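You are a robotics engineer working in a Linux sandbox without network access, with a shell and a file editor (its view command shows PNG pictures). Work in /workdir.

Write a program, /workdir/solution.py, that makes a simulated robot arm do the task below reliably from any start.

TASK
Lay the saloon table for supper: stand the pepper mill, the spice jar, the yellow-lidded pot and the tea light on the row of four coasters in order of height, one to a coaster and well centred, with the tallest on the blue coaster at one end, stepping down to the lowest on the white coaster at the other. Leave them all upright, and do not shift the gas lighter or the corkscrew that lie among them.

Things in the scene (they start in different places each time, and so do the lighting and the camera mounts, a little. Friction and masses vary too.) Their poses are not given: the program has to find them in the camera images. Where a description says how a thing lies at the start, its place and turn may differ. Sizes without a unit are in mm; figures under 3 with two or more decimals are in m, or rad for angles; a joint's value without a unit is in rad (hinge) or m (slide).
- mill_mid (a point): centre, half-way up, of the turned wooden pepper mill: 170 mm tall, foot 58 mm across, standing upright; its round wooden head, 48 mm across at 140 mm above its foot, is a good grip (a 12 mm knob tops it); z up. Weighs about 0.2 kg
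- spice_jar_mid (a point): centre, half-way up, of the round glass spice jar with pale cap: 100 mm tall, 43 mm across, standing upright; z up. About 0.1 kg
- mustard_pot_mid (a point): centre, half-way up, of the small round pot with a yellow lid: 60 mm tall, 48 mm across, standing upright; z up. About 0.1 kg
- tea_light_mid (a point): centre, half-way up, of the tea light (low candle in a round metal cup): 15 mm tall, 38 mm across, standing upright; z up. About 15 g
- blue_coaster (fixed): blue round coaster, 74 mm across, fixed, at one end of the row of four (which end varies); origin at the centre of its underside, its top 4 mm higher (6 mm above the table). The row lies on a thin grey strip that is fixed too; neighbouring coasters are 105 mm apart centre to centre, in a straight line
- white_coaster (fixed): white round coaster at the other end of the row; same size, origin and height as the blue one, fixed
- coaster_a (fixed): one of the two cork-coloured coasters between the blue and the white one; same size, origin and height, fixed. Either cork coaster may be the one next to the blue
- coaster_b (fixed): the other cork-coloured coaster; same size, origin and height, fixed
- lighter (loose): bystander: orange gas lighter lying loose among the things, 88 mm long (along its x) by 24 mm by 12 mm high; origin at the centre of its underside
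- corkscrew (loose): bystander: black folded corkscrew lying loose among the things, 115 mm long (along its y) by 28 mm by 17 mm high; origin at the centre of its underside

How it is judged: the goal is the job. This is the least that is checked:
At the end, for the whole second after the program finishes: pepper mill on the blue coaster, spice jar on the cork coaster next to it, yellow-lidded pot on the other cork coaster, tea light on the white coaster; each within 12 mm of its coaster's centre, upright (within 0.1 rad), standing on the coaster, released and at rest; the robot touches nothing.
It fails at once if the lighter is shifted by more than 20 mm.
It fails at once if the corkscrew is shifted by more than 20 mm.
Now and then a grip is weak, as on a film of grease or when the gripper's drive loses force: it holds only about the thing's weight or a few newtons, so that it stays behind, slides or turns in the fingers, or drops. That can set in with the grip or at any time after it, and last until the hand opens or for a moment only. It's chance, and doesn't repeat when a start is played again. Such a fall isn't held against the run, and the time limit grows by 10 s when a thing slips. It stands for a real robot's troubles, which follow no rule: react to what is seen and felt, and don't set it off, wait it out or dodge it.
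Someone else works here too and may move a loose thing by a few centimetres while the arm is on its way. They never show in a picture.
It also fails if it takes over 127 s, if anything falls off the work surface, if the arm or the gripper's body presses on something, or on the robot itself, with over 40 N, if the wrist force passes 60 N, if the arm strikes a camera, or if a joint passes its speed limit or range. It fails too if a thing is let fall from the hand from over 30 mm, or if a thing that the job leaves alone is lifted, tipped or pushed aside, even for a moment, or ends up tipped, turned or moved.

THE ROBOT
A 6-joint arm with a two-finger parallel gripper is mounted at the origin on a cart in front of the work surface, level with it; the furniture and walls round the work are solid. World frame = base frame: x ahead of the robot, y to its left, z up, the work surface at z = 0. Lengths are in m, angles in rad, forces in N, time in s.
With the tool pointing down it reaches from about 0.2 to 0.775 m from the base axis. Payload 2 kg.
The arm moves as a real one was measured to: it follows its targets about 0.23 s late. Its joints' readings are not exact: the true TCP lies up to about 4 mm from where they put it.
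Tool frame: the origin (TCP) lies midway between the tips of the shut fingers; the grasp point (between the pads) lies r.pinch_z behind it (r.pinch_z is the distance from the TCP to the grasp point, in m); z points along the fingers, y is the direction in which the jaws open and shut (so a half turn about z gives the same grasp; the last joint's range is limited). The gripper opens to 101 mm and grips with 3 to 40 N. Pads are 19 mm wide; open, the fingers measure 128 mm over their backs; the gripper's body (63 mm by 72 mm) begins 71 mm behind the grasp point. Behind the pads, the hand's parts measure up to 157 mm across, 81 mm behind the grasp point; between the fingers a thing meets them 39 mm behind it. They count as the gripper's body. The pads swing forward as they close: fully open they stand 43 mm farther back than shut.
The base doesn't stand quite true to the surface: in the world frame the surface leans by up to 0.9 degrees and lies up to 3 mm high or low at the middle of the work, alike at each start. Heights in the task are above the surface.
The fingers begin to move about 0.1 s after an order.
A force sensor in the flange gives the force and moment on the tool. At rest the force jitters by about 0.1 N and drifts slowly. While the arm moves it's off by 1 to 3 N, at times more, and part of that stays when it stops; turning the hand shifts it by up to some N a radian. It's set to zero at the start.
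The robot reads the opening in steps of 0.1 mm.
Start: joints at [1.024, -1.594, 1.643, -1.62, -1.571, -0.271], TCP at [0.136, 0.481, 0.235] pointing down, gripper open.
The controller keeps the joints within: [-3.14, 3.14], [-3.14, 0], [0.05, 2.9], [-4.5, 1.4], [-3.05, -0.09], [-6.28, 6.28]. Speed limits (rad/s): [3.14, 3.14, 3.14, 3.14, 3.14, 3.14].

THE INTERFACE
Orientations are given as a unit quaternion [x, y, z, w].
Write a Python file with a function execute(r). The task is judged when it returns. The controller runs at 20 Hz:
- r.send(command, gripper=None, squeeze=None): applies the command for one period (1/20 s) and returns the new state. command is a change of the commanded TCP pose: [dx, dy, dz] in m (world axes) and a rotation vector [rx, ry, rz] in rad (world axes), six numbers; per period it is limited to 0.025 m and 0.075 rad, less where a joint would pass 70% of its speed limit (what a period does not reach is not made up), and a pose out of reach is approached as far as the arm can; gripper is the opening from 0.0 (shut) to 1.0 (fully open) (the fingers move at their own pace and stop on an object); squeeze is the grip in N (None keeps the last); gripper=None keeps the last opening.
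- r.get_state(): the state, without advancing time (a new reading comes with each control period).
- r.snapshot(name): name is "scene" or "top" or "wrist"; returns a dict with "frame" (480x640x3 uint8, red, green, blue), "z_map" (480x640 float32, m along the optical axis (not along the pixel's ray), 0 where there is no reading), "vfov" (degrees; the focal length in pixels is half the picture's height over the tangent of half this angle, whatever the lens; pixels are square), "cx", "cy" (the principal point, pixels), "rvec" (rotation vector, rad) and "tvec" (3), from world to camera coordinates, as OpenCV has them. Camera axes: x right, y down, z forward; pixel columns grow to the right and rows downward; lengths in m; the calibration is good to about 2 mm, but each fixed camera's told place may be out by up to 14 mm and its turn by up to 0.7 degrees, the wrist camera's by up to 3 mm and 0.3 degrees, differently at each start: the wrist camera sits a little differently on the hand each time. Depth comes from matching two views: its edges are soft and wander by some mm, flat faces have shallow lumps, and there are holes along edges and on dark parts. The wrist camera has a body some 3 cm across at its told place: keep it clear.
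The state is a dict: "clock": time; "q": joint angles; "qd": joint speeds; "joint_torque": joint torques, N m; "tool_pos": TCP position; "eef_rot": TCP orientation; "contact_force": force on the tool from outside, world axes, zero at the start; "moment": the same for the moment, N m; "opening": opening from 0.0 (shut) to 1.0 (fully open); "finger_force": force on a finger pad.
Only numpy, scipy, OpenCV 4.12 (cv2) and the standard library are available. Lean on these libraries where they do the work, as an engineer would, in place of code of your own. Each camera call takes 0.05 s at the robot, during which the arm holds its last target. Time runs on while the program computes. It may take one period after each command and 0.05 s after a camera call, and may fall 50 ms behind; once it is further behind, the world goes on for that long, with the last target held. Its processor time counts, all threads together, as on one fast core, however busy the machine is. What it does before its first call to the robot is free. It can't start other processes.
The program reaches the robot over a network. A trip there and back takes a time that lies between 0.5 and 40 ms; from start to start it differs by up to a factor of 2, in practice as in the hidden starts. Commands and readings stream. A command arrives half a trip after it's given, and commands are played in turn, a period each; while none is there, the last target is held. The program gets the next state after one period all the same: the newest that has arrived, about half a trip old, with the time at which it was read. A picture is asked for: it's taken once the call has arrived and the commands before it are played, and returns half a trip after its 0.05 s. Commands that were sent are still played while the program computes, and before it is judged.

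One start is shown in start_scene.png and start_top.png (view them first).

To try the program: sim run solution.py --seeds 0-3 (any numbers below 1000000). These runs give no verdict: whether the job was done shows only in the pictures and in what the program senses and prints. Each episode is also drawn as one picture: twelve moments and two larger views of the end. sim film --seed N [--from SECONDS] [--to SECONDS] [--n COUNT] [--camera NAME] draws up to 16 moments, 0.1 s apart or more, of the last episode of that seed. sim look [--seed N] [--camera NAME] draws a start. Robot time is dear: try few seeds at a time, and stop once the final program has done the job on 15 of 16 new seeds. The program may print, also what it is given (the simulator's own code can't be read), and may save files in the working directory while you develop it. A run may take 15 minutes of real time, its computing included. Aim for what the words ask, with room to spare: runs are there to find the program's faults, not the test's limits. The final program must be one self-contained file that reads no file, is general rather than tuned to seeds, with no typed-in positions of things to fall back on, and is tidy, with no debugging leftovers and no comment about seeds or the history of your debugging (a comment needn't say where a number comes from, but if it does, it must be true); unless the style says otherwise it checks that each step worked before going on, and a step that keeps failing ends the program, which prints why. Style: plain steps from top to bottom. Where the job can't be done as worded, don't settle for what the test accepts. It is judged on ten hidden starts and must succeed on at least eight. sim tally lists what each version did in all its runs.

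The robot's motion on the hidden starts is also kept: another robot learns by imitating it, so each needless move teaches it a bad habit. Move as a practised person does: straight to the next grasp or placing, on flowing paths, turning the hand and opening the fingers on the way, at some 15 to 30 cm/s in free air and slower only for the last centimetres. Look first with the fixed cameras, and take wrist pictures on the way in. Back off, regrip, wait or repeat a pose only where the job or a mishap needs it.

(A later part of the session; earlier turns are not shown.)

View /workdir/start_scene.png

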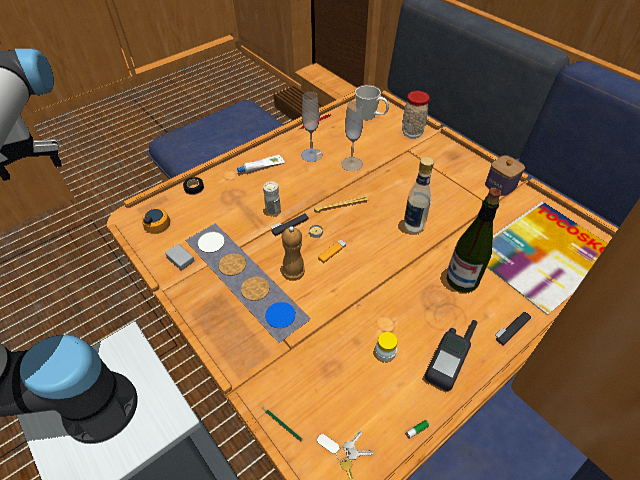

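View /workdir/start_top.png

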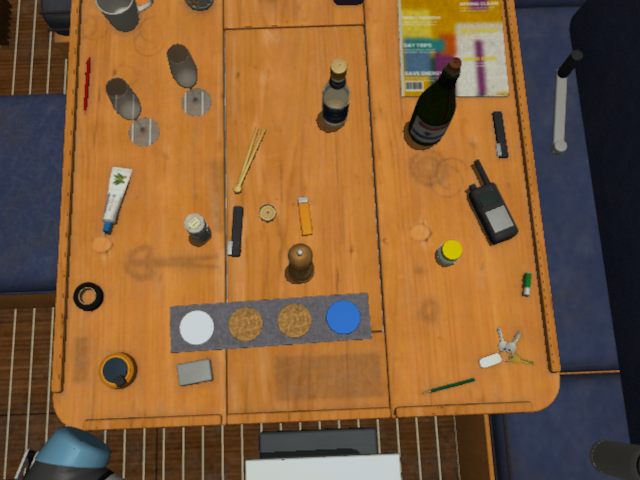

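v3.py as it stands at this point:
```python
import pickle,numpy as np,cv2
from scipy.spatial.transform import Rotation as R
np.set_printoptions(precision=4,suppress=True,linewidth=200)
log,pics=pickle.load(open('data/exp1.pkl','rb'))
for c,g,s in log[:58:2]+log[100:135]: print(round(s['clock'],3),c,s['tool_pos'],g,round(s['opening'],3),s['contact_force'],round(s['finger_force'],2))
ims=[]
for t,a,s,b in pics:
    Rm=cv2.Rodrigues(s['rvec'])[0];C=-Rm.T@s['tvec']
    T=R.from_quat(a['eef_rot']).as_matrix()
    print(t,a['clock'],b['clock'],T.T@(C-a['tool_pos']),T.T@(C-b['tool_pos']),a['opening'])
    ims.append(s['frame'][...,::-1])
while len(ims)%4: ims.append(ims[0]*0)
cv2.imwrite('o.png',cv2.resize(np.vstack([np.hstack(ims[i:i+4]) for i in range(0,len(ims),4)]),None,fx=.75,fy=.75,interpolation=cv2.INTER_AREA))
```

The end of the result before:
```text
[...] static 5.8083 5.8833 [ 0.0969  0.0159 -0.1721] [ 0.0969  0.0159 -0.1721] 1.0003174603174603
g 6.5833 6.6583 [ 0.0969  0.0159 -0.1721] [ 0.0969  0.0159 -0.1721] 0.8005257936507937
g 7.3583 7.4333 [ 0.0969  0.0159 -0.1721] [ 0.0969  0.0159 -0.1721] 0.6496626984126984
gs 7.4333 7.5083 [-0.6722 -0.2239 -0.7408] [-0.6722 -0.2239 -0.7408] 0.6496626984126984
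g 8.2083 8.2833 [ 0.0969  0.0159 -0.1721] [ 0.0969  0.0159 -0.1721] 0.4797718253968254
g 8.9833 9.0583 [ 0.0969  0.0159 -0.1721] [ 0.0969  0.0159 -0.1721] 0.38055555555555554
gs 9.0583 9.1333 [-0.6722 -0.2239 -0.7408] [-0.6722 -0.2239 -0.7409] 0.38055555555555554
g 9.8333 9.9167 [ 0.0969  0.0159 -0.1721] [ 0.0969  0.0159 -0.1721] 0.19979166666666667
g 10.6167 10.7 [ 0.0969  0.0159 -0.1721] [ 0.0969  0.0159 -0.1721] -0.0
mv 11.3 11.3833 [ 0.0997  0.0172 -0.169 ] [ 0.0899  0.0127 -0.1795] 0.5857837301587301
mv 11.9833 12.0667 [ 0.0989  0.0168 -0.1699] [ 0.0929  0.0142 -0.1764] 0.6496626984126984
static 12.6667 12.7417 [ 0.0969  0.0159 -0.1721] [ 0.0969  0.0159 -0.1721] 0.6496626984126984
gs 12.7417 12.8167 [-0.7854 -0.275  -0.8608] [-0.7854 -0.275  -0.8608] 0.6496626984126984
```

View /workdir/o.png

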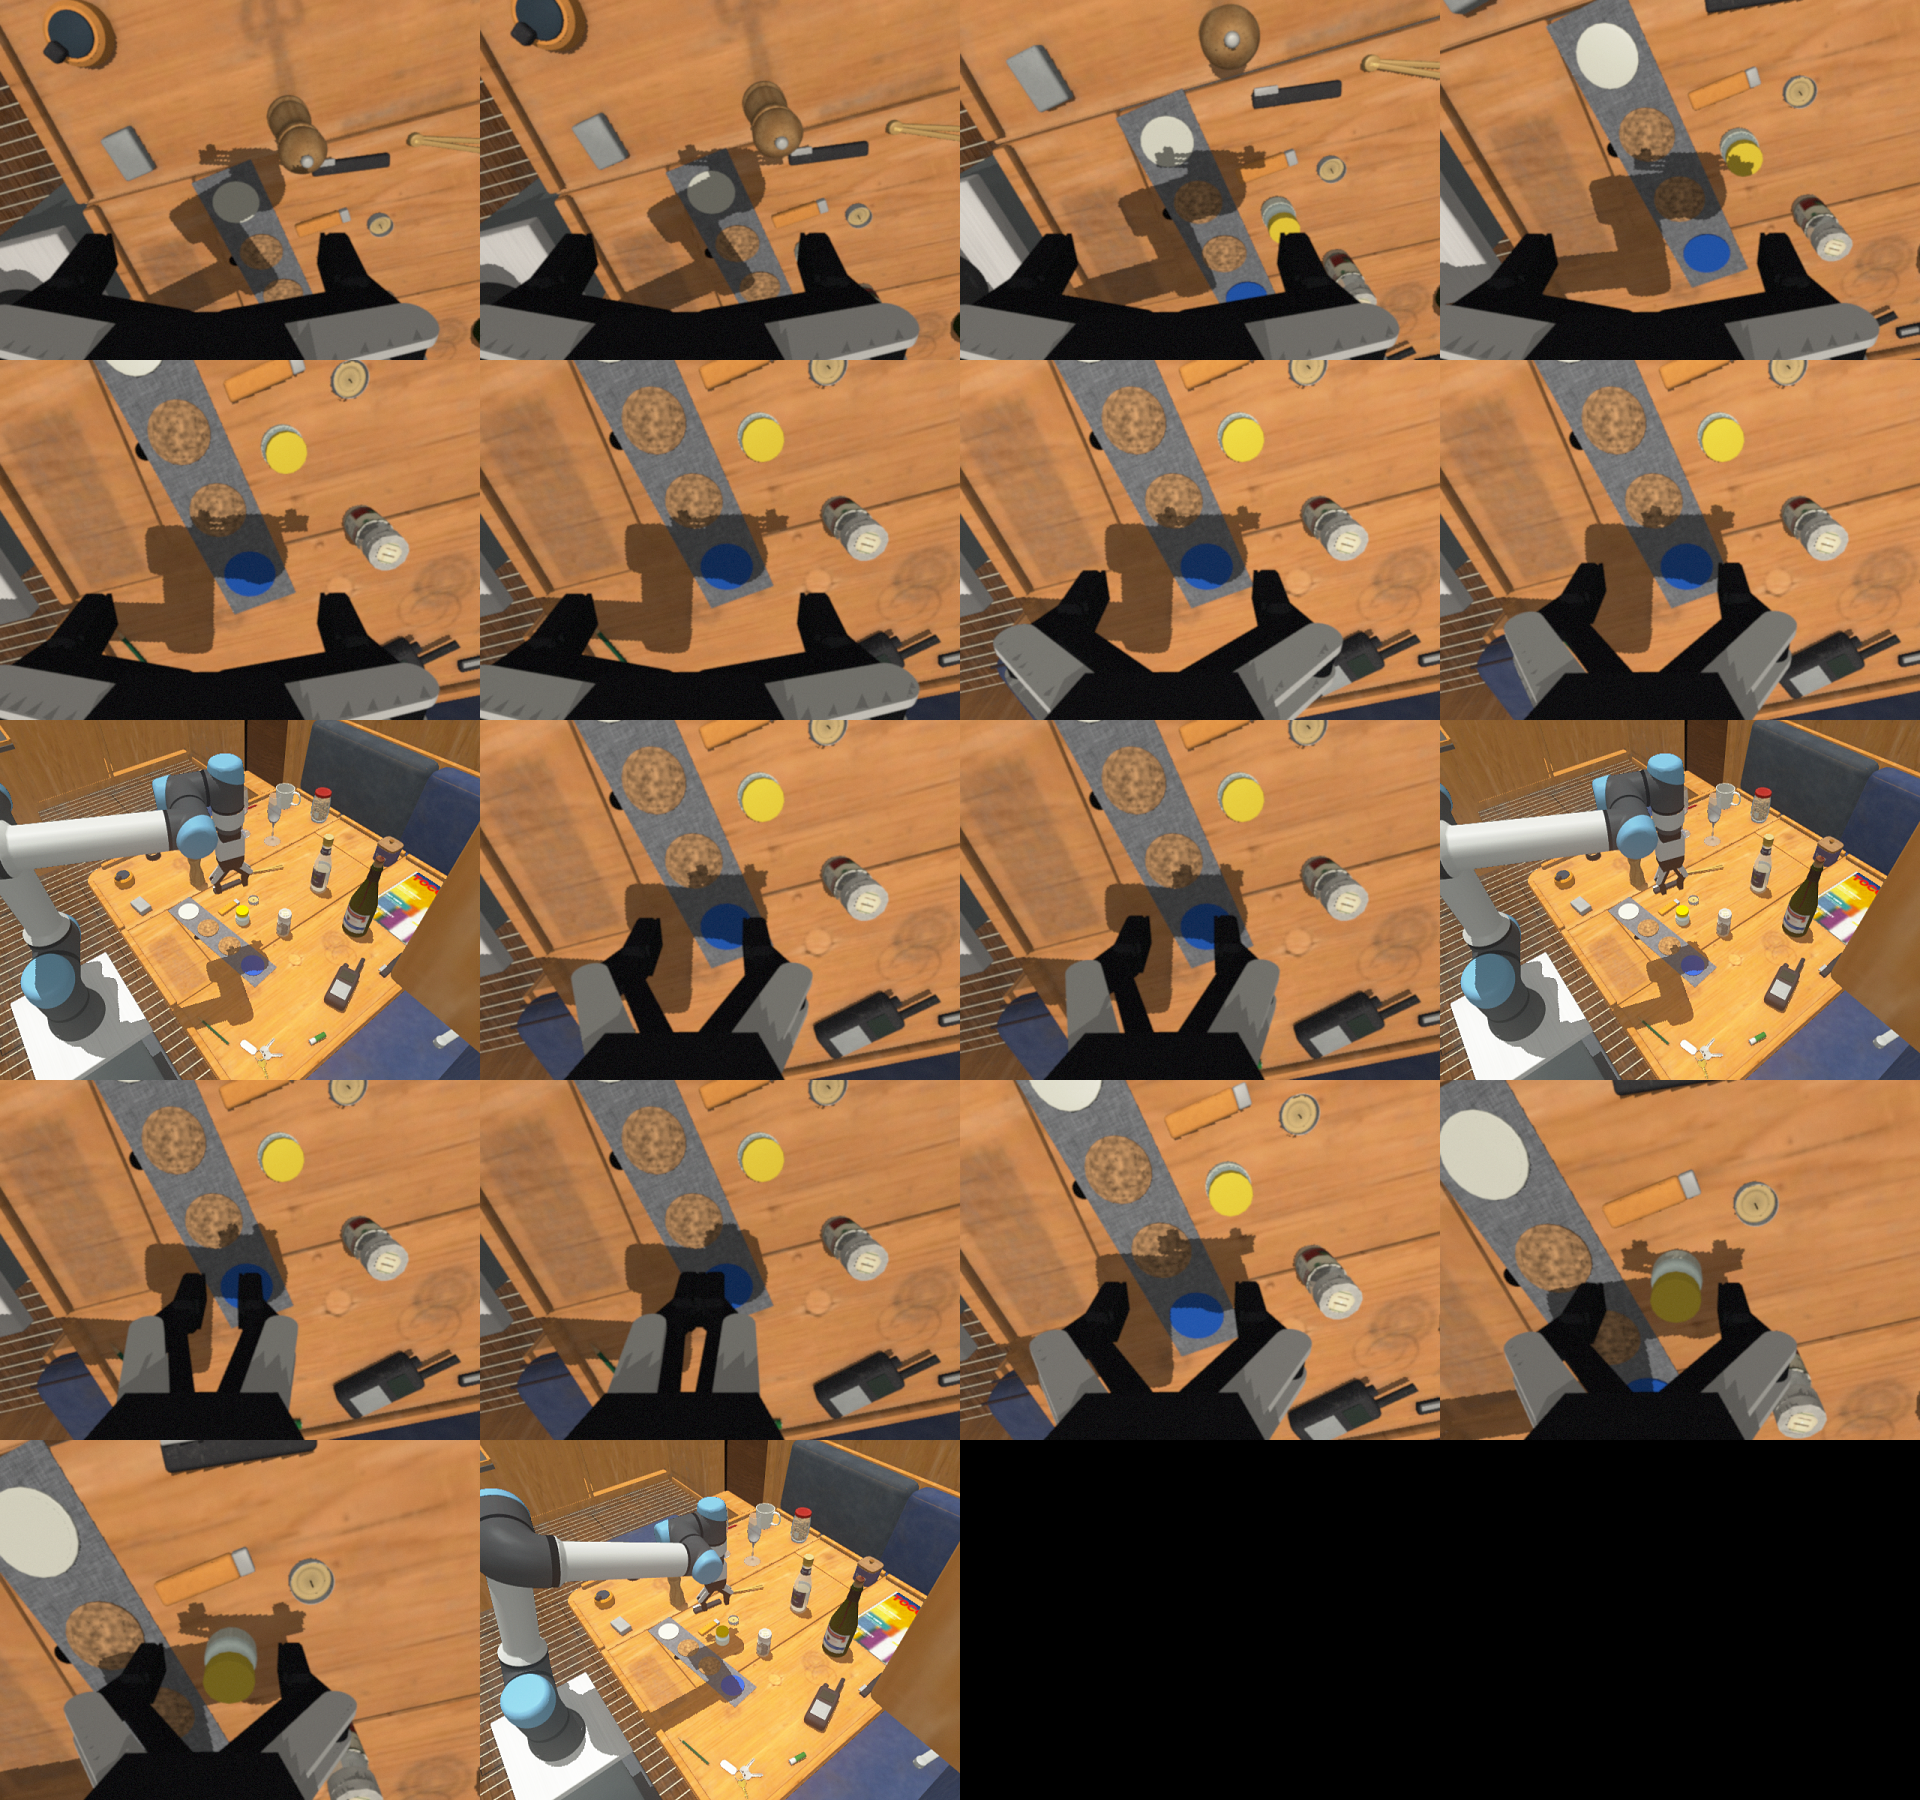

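```bash
cd /workdir; cat > v4.py <<'E'
import pickle,numpy as np,cv2
from scipy.spatial.transform import Rotation as R
import matplotlib; matplotlib.use('Agg'); import matplotlib.pyplot as plt
np.set_printoptions(precision=4,suppress=True,linewidth=200)
log,pics=pickle.load(open('data/exp1.pkl','rb'))
def cloud(s):
    Rm=cv2.Rodrigues(s['rvec'])[0];C=-Rm.T@s['tvec']
    f=240/np.tan(np.radians(s['vfov']/2));v,u=np.mgrid[:480,:640];z=s['z_map']
    D=np.stack([(u-s['cx'])/f,(v-s['cy'])/f,z*0+1],-1)@Rm
    return D*z[...,None]+C, z>0,D,C
fig,ax=plt.subplots(3,4,figsize=(20,15));ax=ax.ravel();k=0
for i,(t,a,s,b) in enumerate(pics):
    if t=='gs':continue
    P,ok,D,C=cloud(s)
    m=ok&(abs(P[...,2])<.03)&(P[...,0]>.25)
    Q=P[m][::7];A=np.c_[Q[:,:2]-[.5,0],np.ones(len(Q))];kk=np.ones(len(Q),bool)
    for th in(.01,.004,.002,.002):
        c=np.linalg.lstsq(A[kk],Q[kk,2],rcond=None)[0];kk=abs(A@c-Q[:,2])<th
    h=P[...,2]-(P[...,:2]-[.5,0])@c[:2]-c[2]
    hsv=cv2.cvtColor(s['frame'],cv2.COLOR_RGB2HSV)
    y=(hsv[...,0]>22)&(hsv[...,0]<35)&(hsv[...,1]>150)&ok&(h>.04)
    print(i,t,c,np.std((A@c-Q[:,2])[kk]).round(4),y.sum(),P[y].mean(0) if y.any() else '',np.median(h[y]) if y.any() else '')
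    if i in(5,7,10,13):
        T=R.from_quat(a['eef_rot']).as_matrix();L=(P[ok]-a['tool_pos'])@T;L=L[L[:,2]<.03][::3]
        ax[k].scatter(L[:,1],-L[:,2],c=L[:,0],s=1,vmin=0,vmax=.04);ax[k].set_aspect(1);ax[k].grid();ax[k].set_title(a['opening']);k+=1
    for j,cen in((0,(.545,.28)),(5,(.66,-.11)),(16,(.6,.045)),(16,(.68,.10))):
        if i==j:
            L=np.c_[P[ok][:,:2],h[ok]];L=L[np.linalg.norm(L[:,:2]-cen,axis=1)<.06]
            ax[k].scatter(L[:,0],L[:,1],c=L[:,2],s=2,cmap='turbo');ax[k].set_aspect(1);k+=1
            top=L[L[:,2]>np.percentile(L[:,2],99.5)-.012];cc=top[:,:2].mean(0);print(cc)
            ax[k].scatter(np.linalg.norm(L[:,:2]-cc,axis=1),L[:,2],s=1);ax[k].grid();k+=1
plt.tight_layout();plt.savefig('o.png',dpi=90)
E
python3 v4.py
```

View /workdir/o.png

```text
Traceback (most recent call last):
  File "/workdir/v4.py", line 3, in <module>
    import matplotlib; matplotlib.use('Agg'); import matplotlib.pyplot as plt
    ^^^^^^^^^^^^^^^^^
ModuleNotFoundError: No module named 'matplotlib'
```

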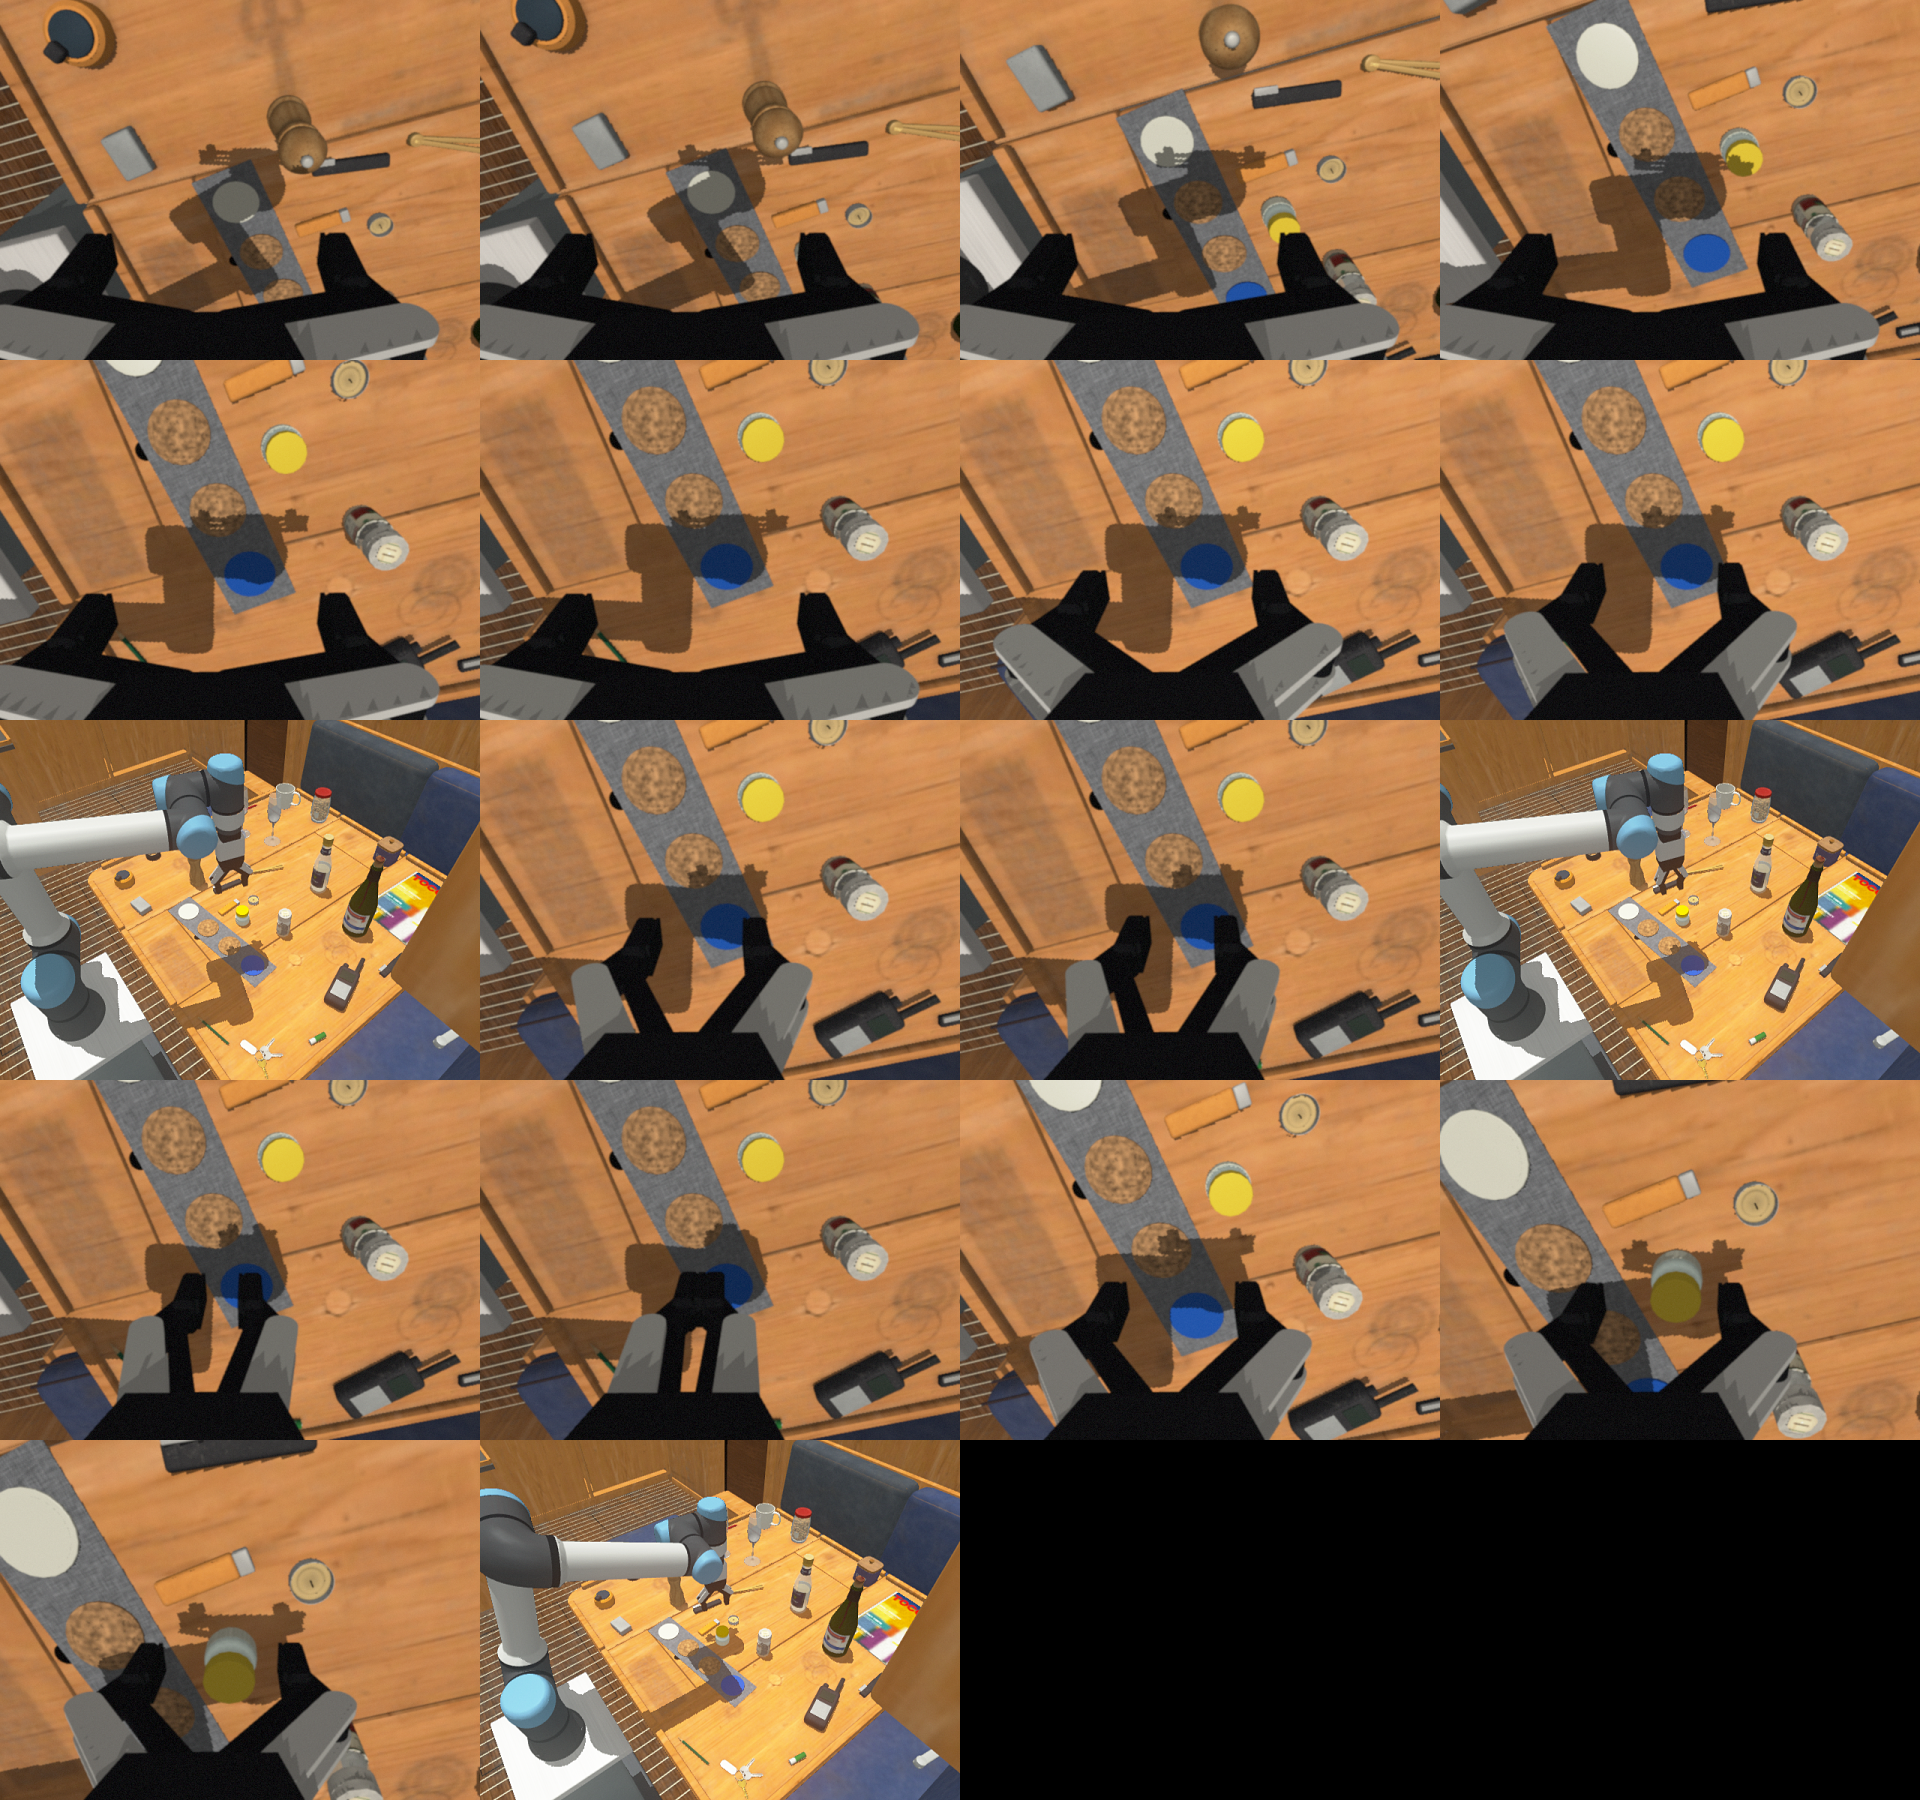

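```bash
cd /workdir; cat > plt.py <<'E'
import numpy as np,cv2
def sc(x,y,c,xr,yr,cr,title='',W=480,grid=.01):
    im=np.full((W,W,3),255,'u1');f=lambda x,y:(((x-xr[0])/(xr[1]-xr[0])*W),(W-(y-yr[0])/(yr[1]-yr[0])*W))
    for g in np.arange(np.ceil(xr[0]/grid),xr[1]/grid):
        u=int(f(g*grid,0)[0]);im[:,u:u+1]=150 if g%5==0 else 225
        if g%5==0:cv2.putText(im,f'{g*grid:.2f}',(u,W-3),0,.35,(0,0,0))
    for g in np.arange(np.ceil(yr[0]/grid),yr[1]/grid):
        v=int(f(0,g*grid)[1]);im[v:v+1]=150 if g%5==0 else 225
        if g%5==0:cv2.putText(im,f'{g*grid:.2f}',(0,v),0,.35,(0,0,0))
    u,v=f(x,y);k=(u>0)&(u<W-1)&(v>0)&(v<W-1)
    col=cv2.applyColorMap(np.clip((c-cr[0])/(cr[1]-cr[0])*255,0,255).astype('u1')[:,None],cv2.COLORMAP_TURBO)[:,0] if len(c) else np.zeros((0,3))
    im[v[k].astype(int),u[k].astype(int)]=col[k];cv2.putText(im,str(title),(30,15),0,.5,(0,0,0));return im
def tile(ims,n,fn='o.png',s=1):
    ims=list(ims)
    while len(ims)%n: ims.append(ims[0]*0)
    cv2.imwrite(fn,cv2.resize(np.vstack([np.hstack(ims[i:i+n]) for i in range(0,len(ims),n)]),None,fx=s,fy=s,interpolation=cv2.INTER_AREA))
E
python3 - <<'E'
t=open('v4.py').read()
t=t.replace("import matplotlib; matplotlib.use('Agg'); import matplotlib.pyplot as plt","from plt import *").replace("fig,ax=plt.subplots(3,4,figsize=(20,15));ax=ax.ravel();k=0","I=[]")
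t=t.replace("ax[k].scatter(L[:,1],-L[:,2],c=L[:,0],s=1,vmin=0,vmax=.04);ax[k].set_aspect(1);ax[k].grid();ax[k].set_title(a['opening']);k+=1","I.append(sc(L[:,1],-L[:,2],L[:,0],(-.1,.1),(-.03,.17),(0,.04),a['opening']))")
t=t.replace("ax[k].scatter(L[:,0],L[:,1],c=L[:,2],s=2,cmap='turbo');ax[k].set_aspect(1);k+=1","I.append(sc(L[:,0],L[:,1],L[:,2],(cen[0]-.06,cen[0]+.06),(cen[1]-.06,cen[1]+.06),(0,L[:,2].max())))")
t=t.replace("ax[k].scatter(np.linalg.norm(L[:,:2]-cc,axis=1),L[:,2],s=1);ax[k].grid();k+=1","I.append(sc(np.linalg.norm(L[:,:2]-cc,axis=1),L[:,2],L[:,2]*0,(0,.19),(-.01,.18),(0,1)))")
t=t.replace("plt.tight_layout();plt.savefig('o.png',dpi=90)","tile(I,4)").replace("(16,(.6,.045)),(16,(.68,.10))","(16,(.6,.045)),(16,(.67,.08))")
open('v4.py','w').write(t)
E
python3 v4.py
```

View /workdir/o.png

```text
0 static [-0.0106  0.0003 -0.0015] 0.0008 277 [0.5034 0.2867 0.3574] 0.3580816569615576
[0.5285 0.2829]
1 mv [-0.0108  0.0001 -0.0015] 0.0009 261 [0.4999 0.2671 0.3522] 0.3535696995587937
2 mv [-0.0108 -0.0005 -0.0011] 0.0009 1244 [0.5645 0.0363 0.1195] 0.060079093726200516
3 mv [-0.0108 -0.0005 -0.001 ] 0.0009 2066 [ 0.5729 -0.0027  0.0924] 0.05995261578633834
4 mv [-0.0106 -0.0007 -0.0008] 0.0009 2609 [ 0.5766 -0.0152  0.0794] 0.05976356576744537
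5 static [-0.0107 -0.0007 -0.0008] 0.0009 2756 [ 0.5775 -0.0168  0.0794] 0.059798259967727016
[ 0.6579 -0.1333]
6 g [-0.0107 -0.0011 -0.0009] 0.0009 2662 [ 0.5787 -0.016   0.0719] 0.05978805384701065
7 g [-0.0108 -0.0011 -0.0009] 0.0009 2628 [ 0.5791 -0.0159  0.07  ] 0.05982162134207343
9 g [-0.0109 -0.0011 -0.0009] 0.0009 2652 [ 0.5794 -0.0158  0.0702] 0.05977151997493657
10 g [-0.0108 -0.001  -0.0009] 0.0009 2673 [ 0.579  -0.016   0.0714] 0.05977256382253415
12 g [-0.0107 -0.001  -0.0008] 0.0009 2674 [ 0.5787 -0.0159  0.0725] 0.05974160079925427
13 g [-0.0107 -0.0009 -0.0009] 0.0009 2662 [ 0.579  -0.0159  0.0716] 0.05971510427884527
14 mv [-0.0112 -0.0008 -0.0009] 0.0009 2861 [ 0.5807 -0.0137  0.0685] 0.05968056982297079
15 mv [-0.0118  0.0001 -0.001 ] 0.0008 3679 [ 0.5847 -0.008   0.0635] 0.0594839486478715
16 static [-0.0118 -0.     -0.001 ] 0.0008 3866 [ 0.5855 -0.0069  0.0627] 0.05953313025042631
[0.6048 0.0563]
[0.6252 0.0502]
```

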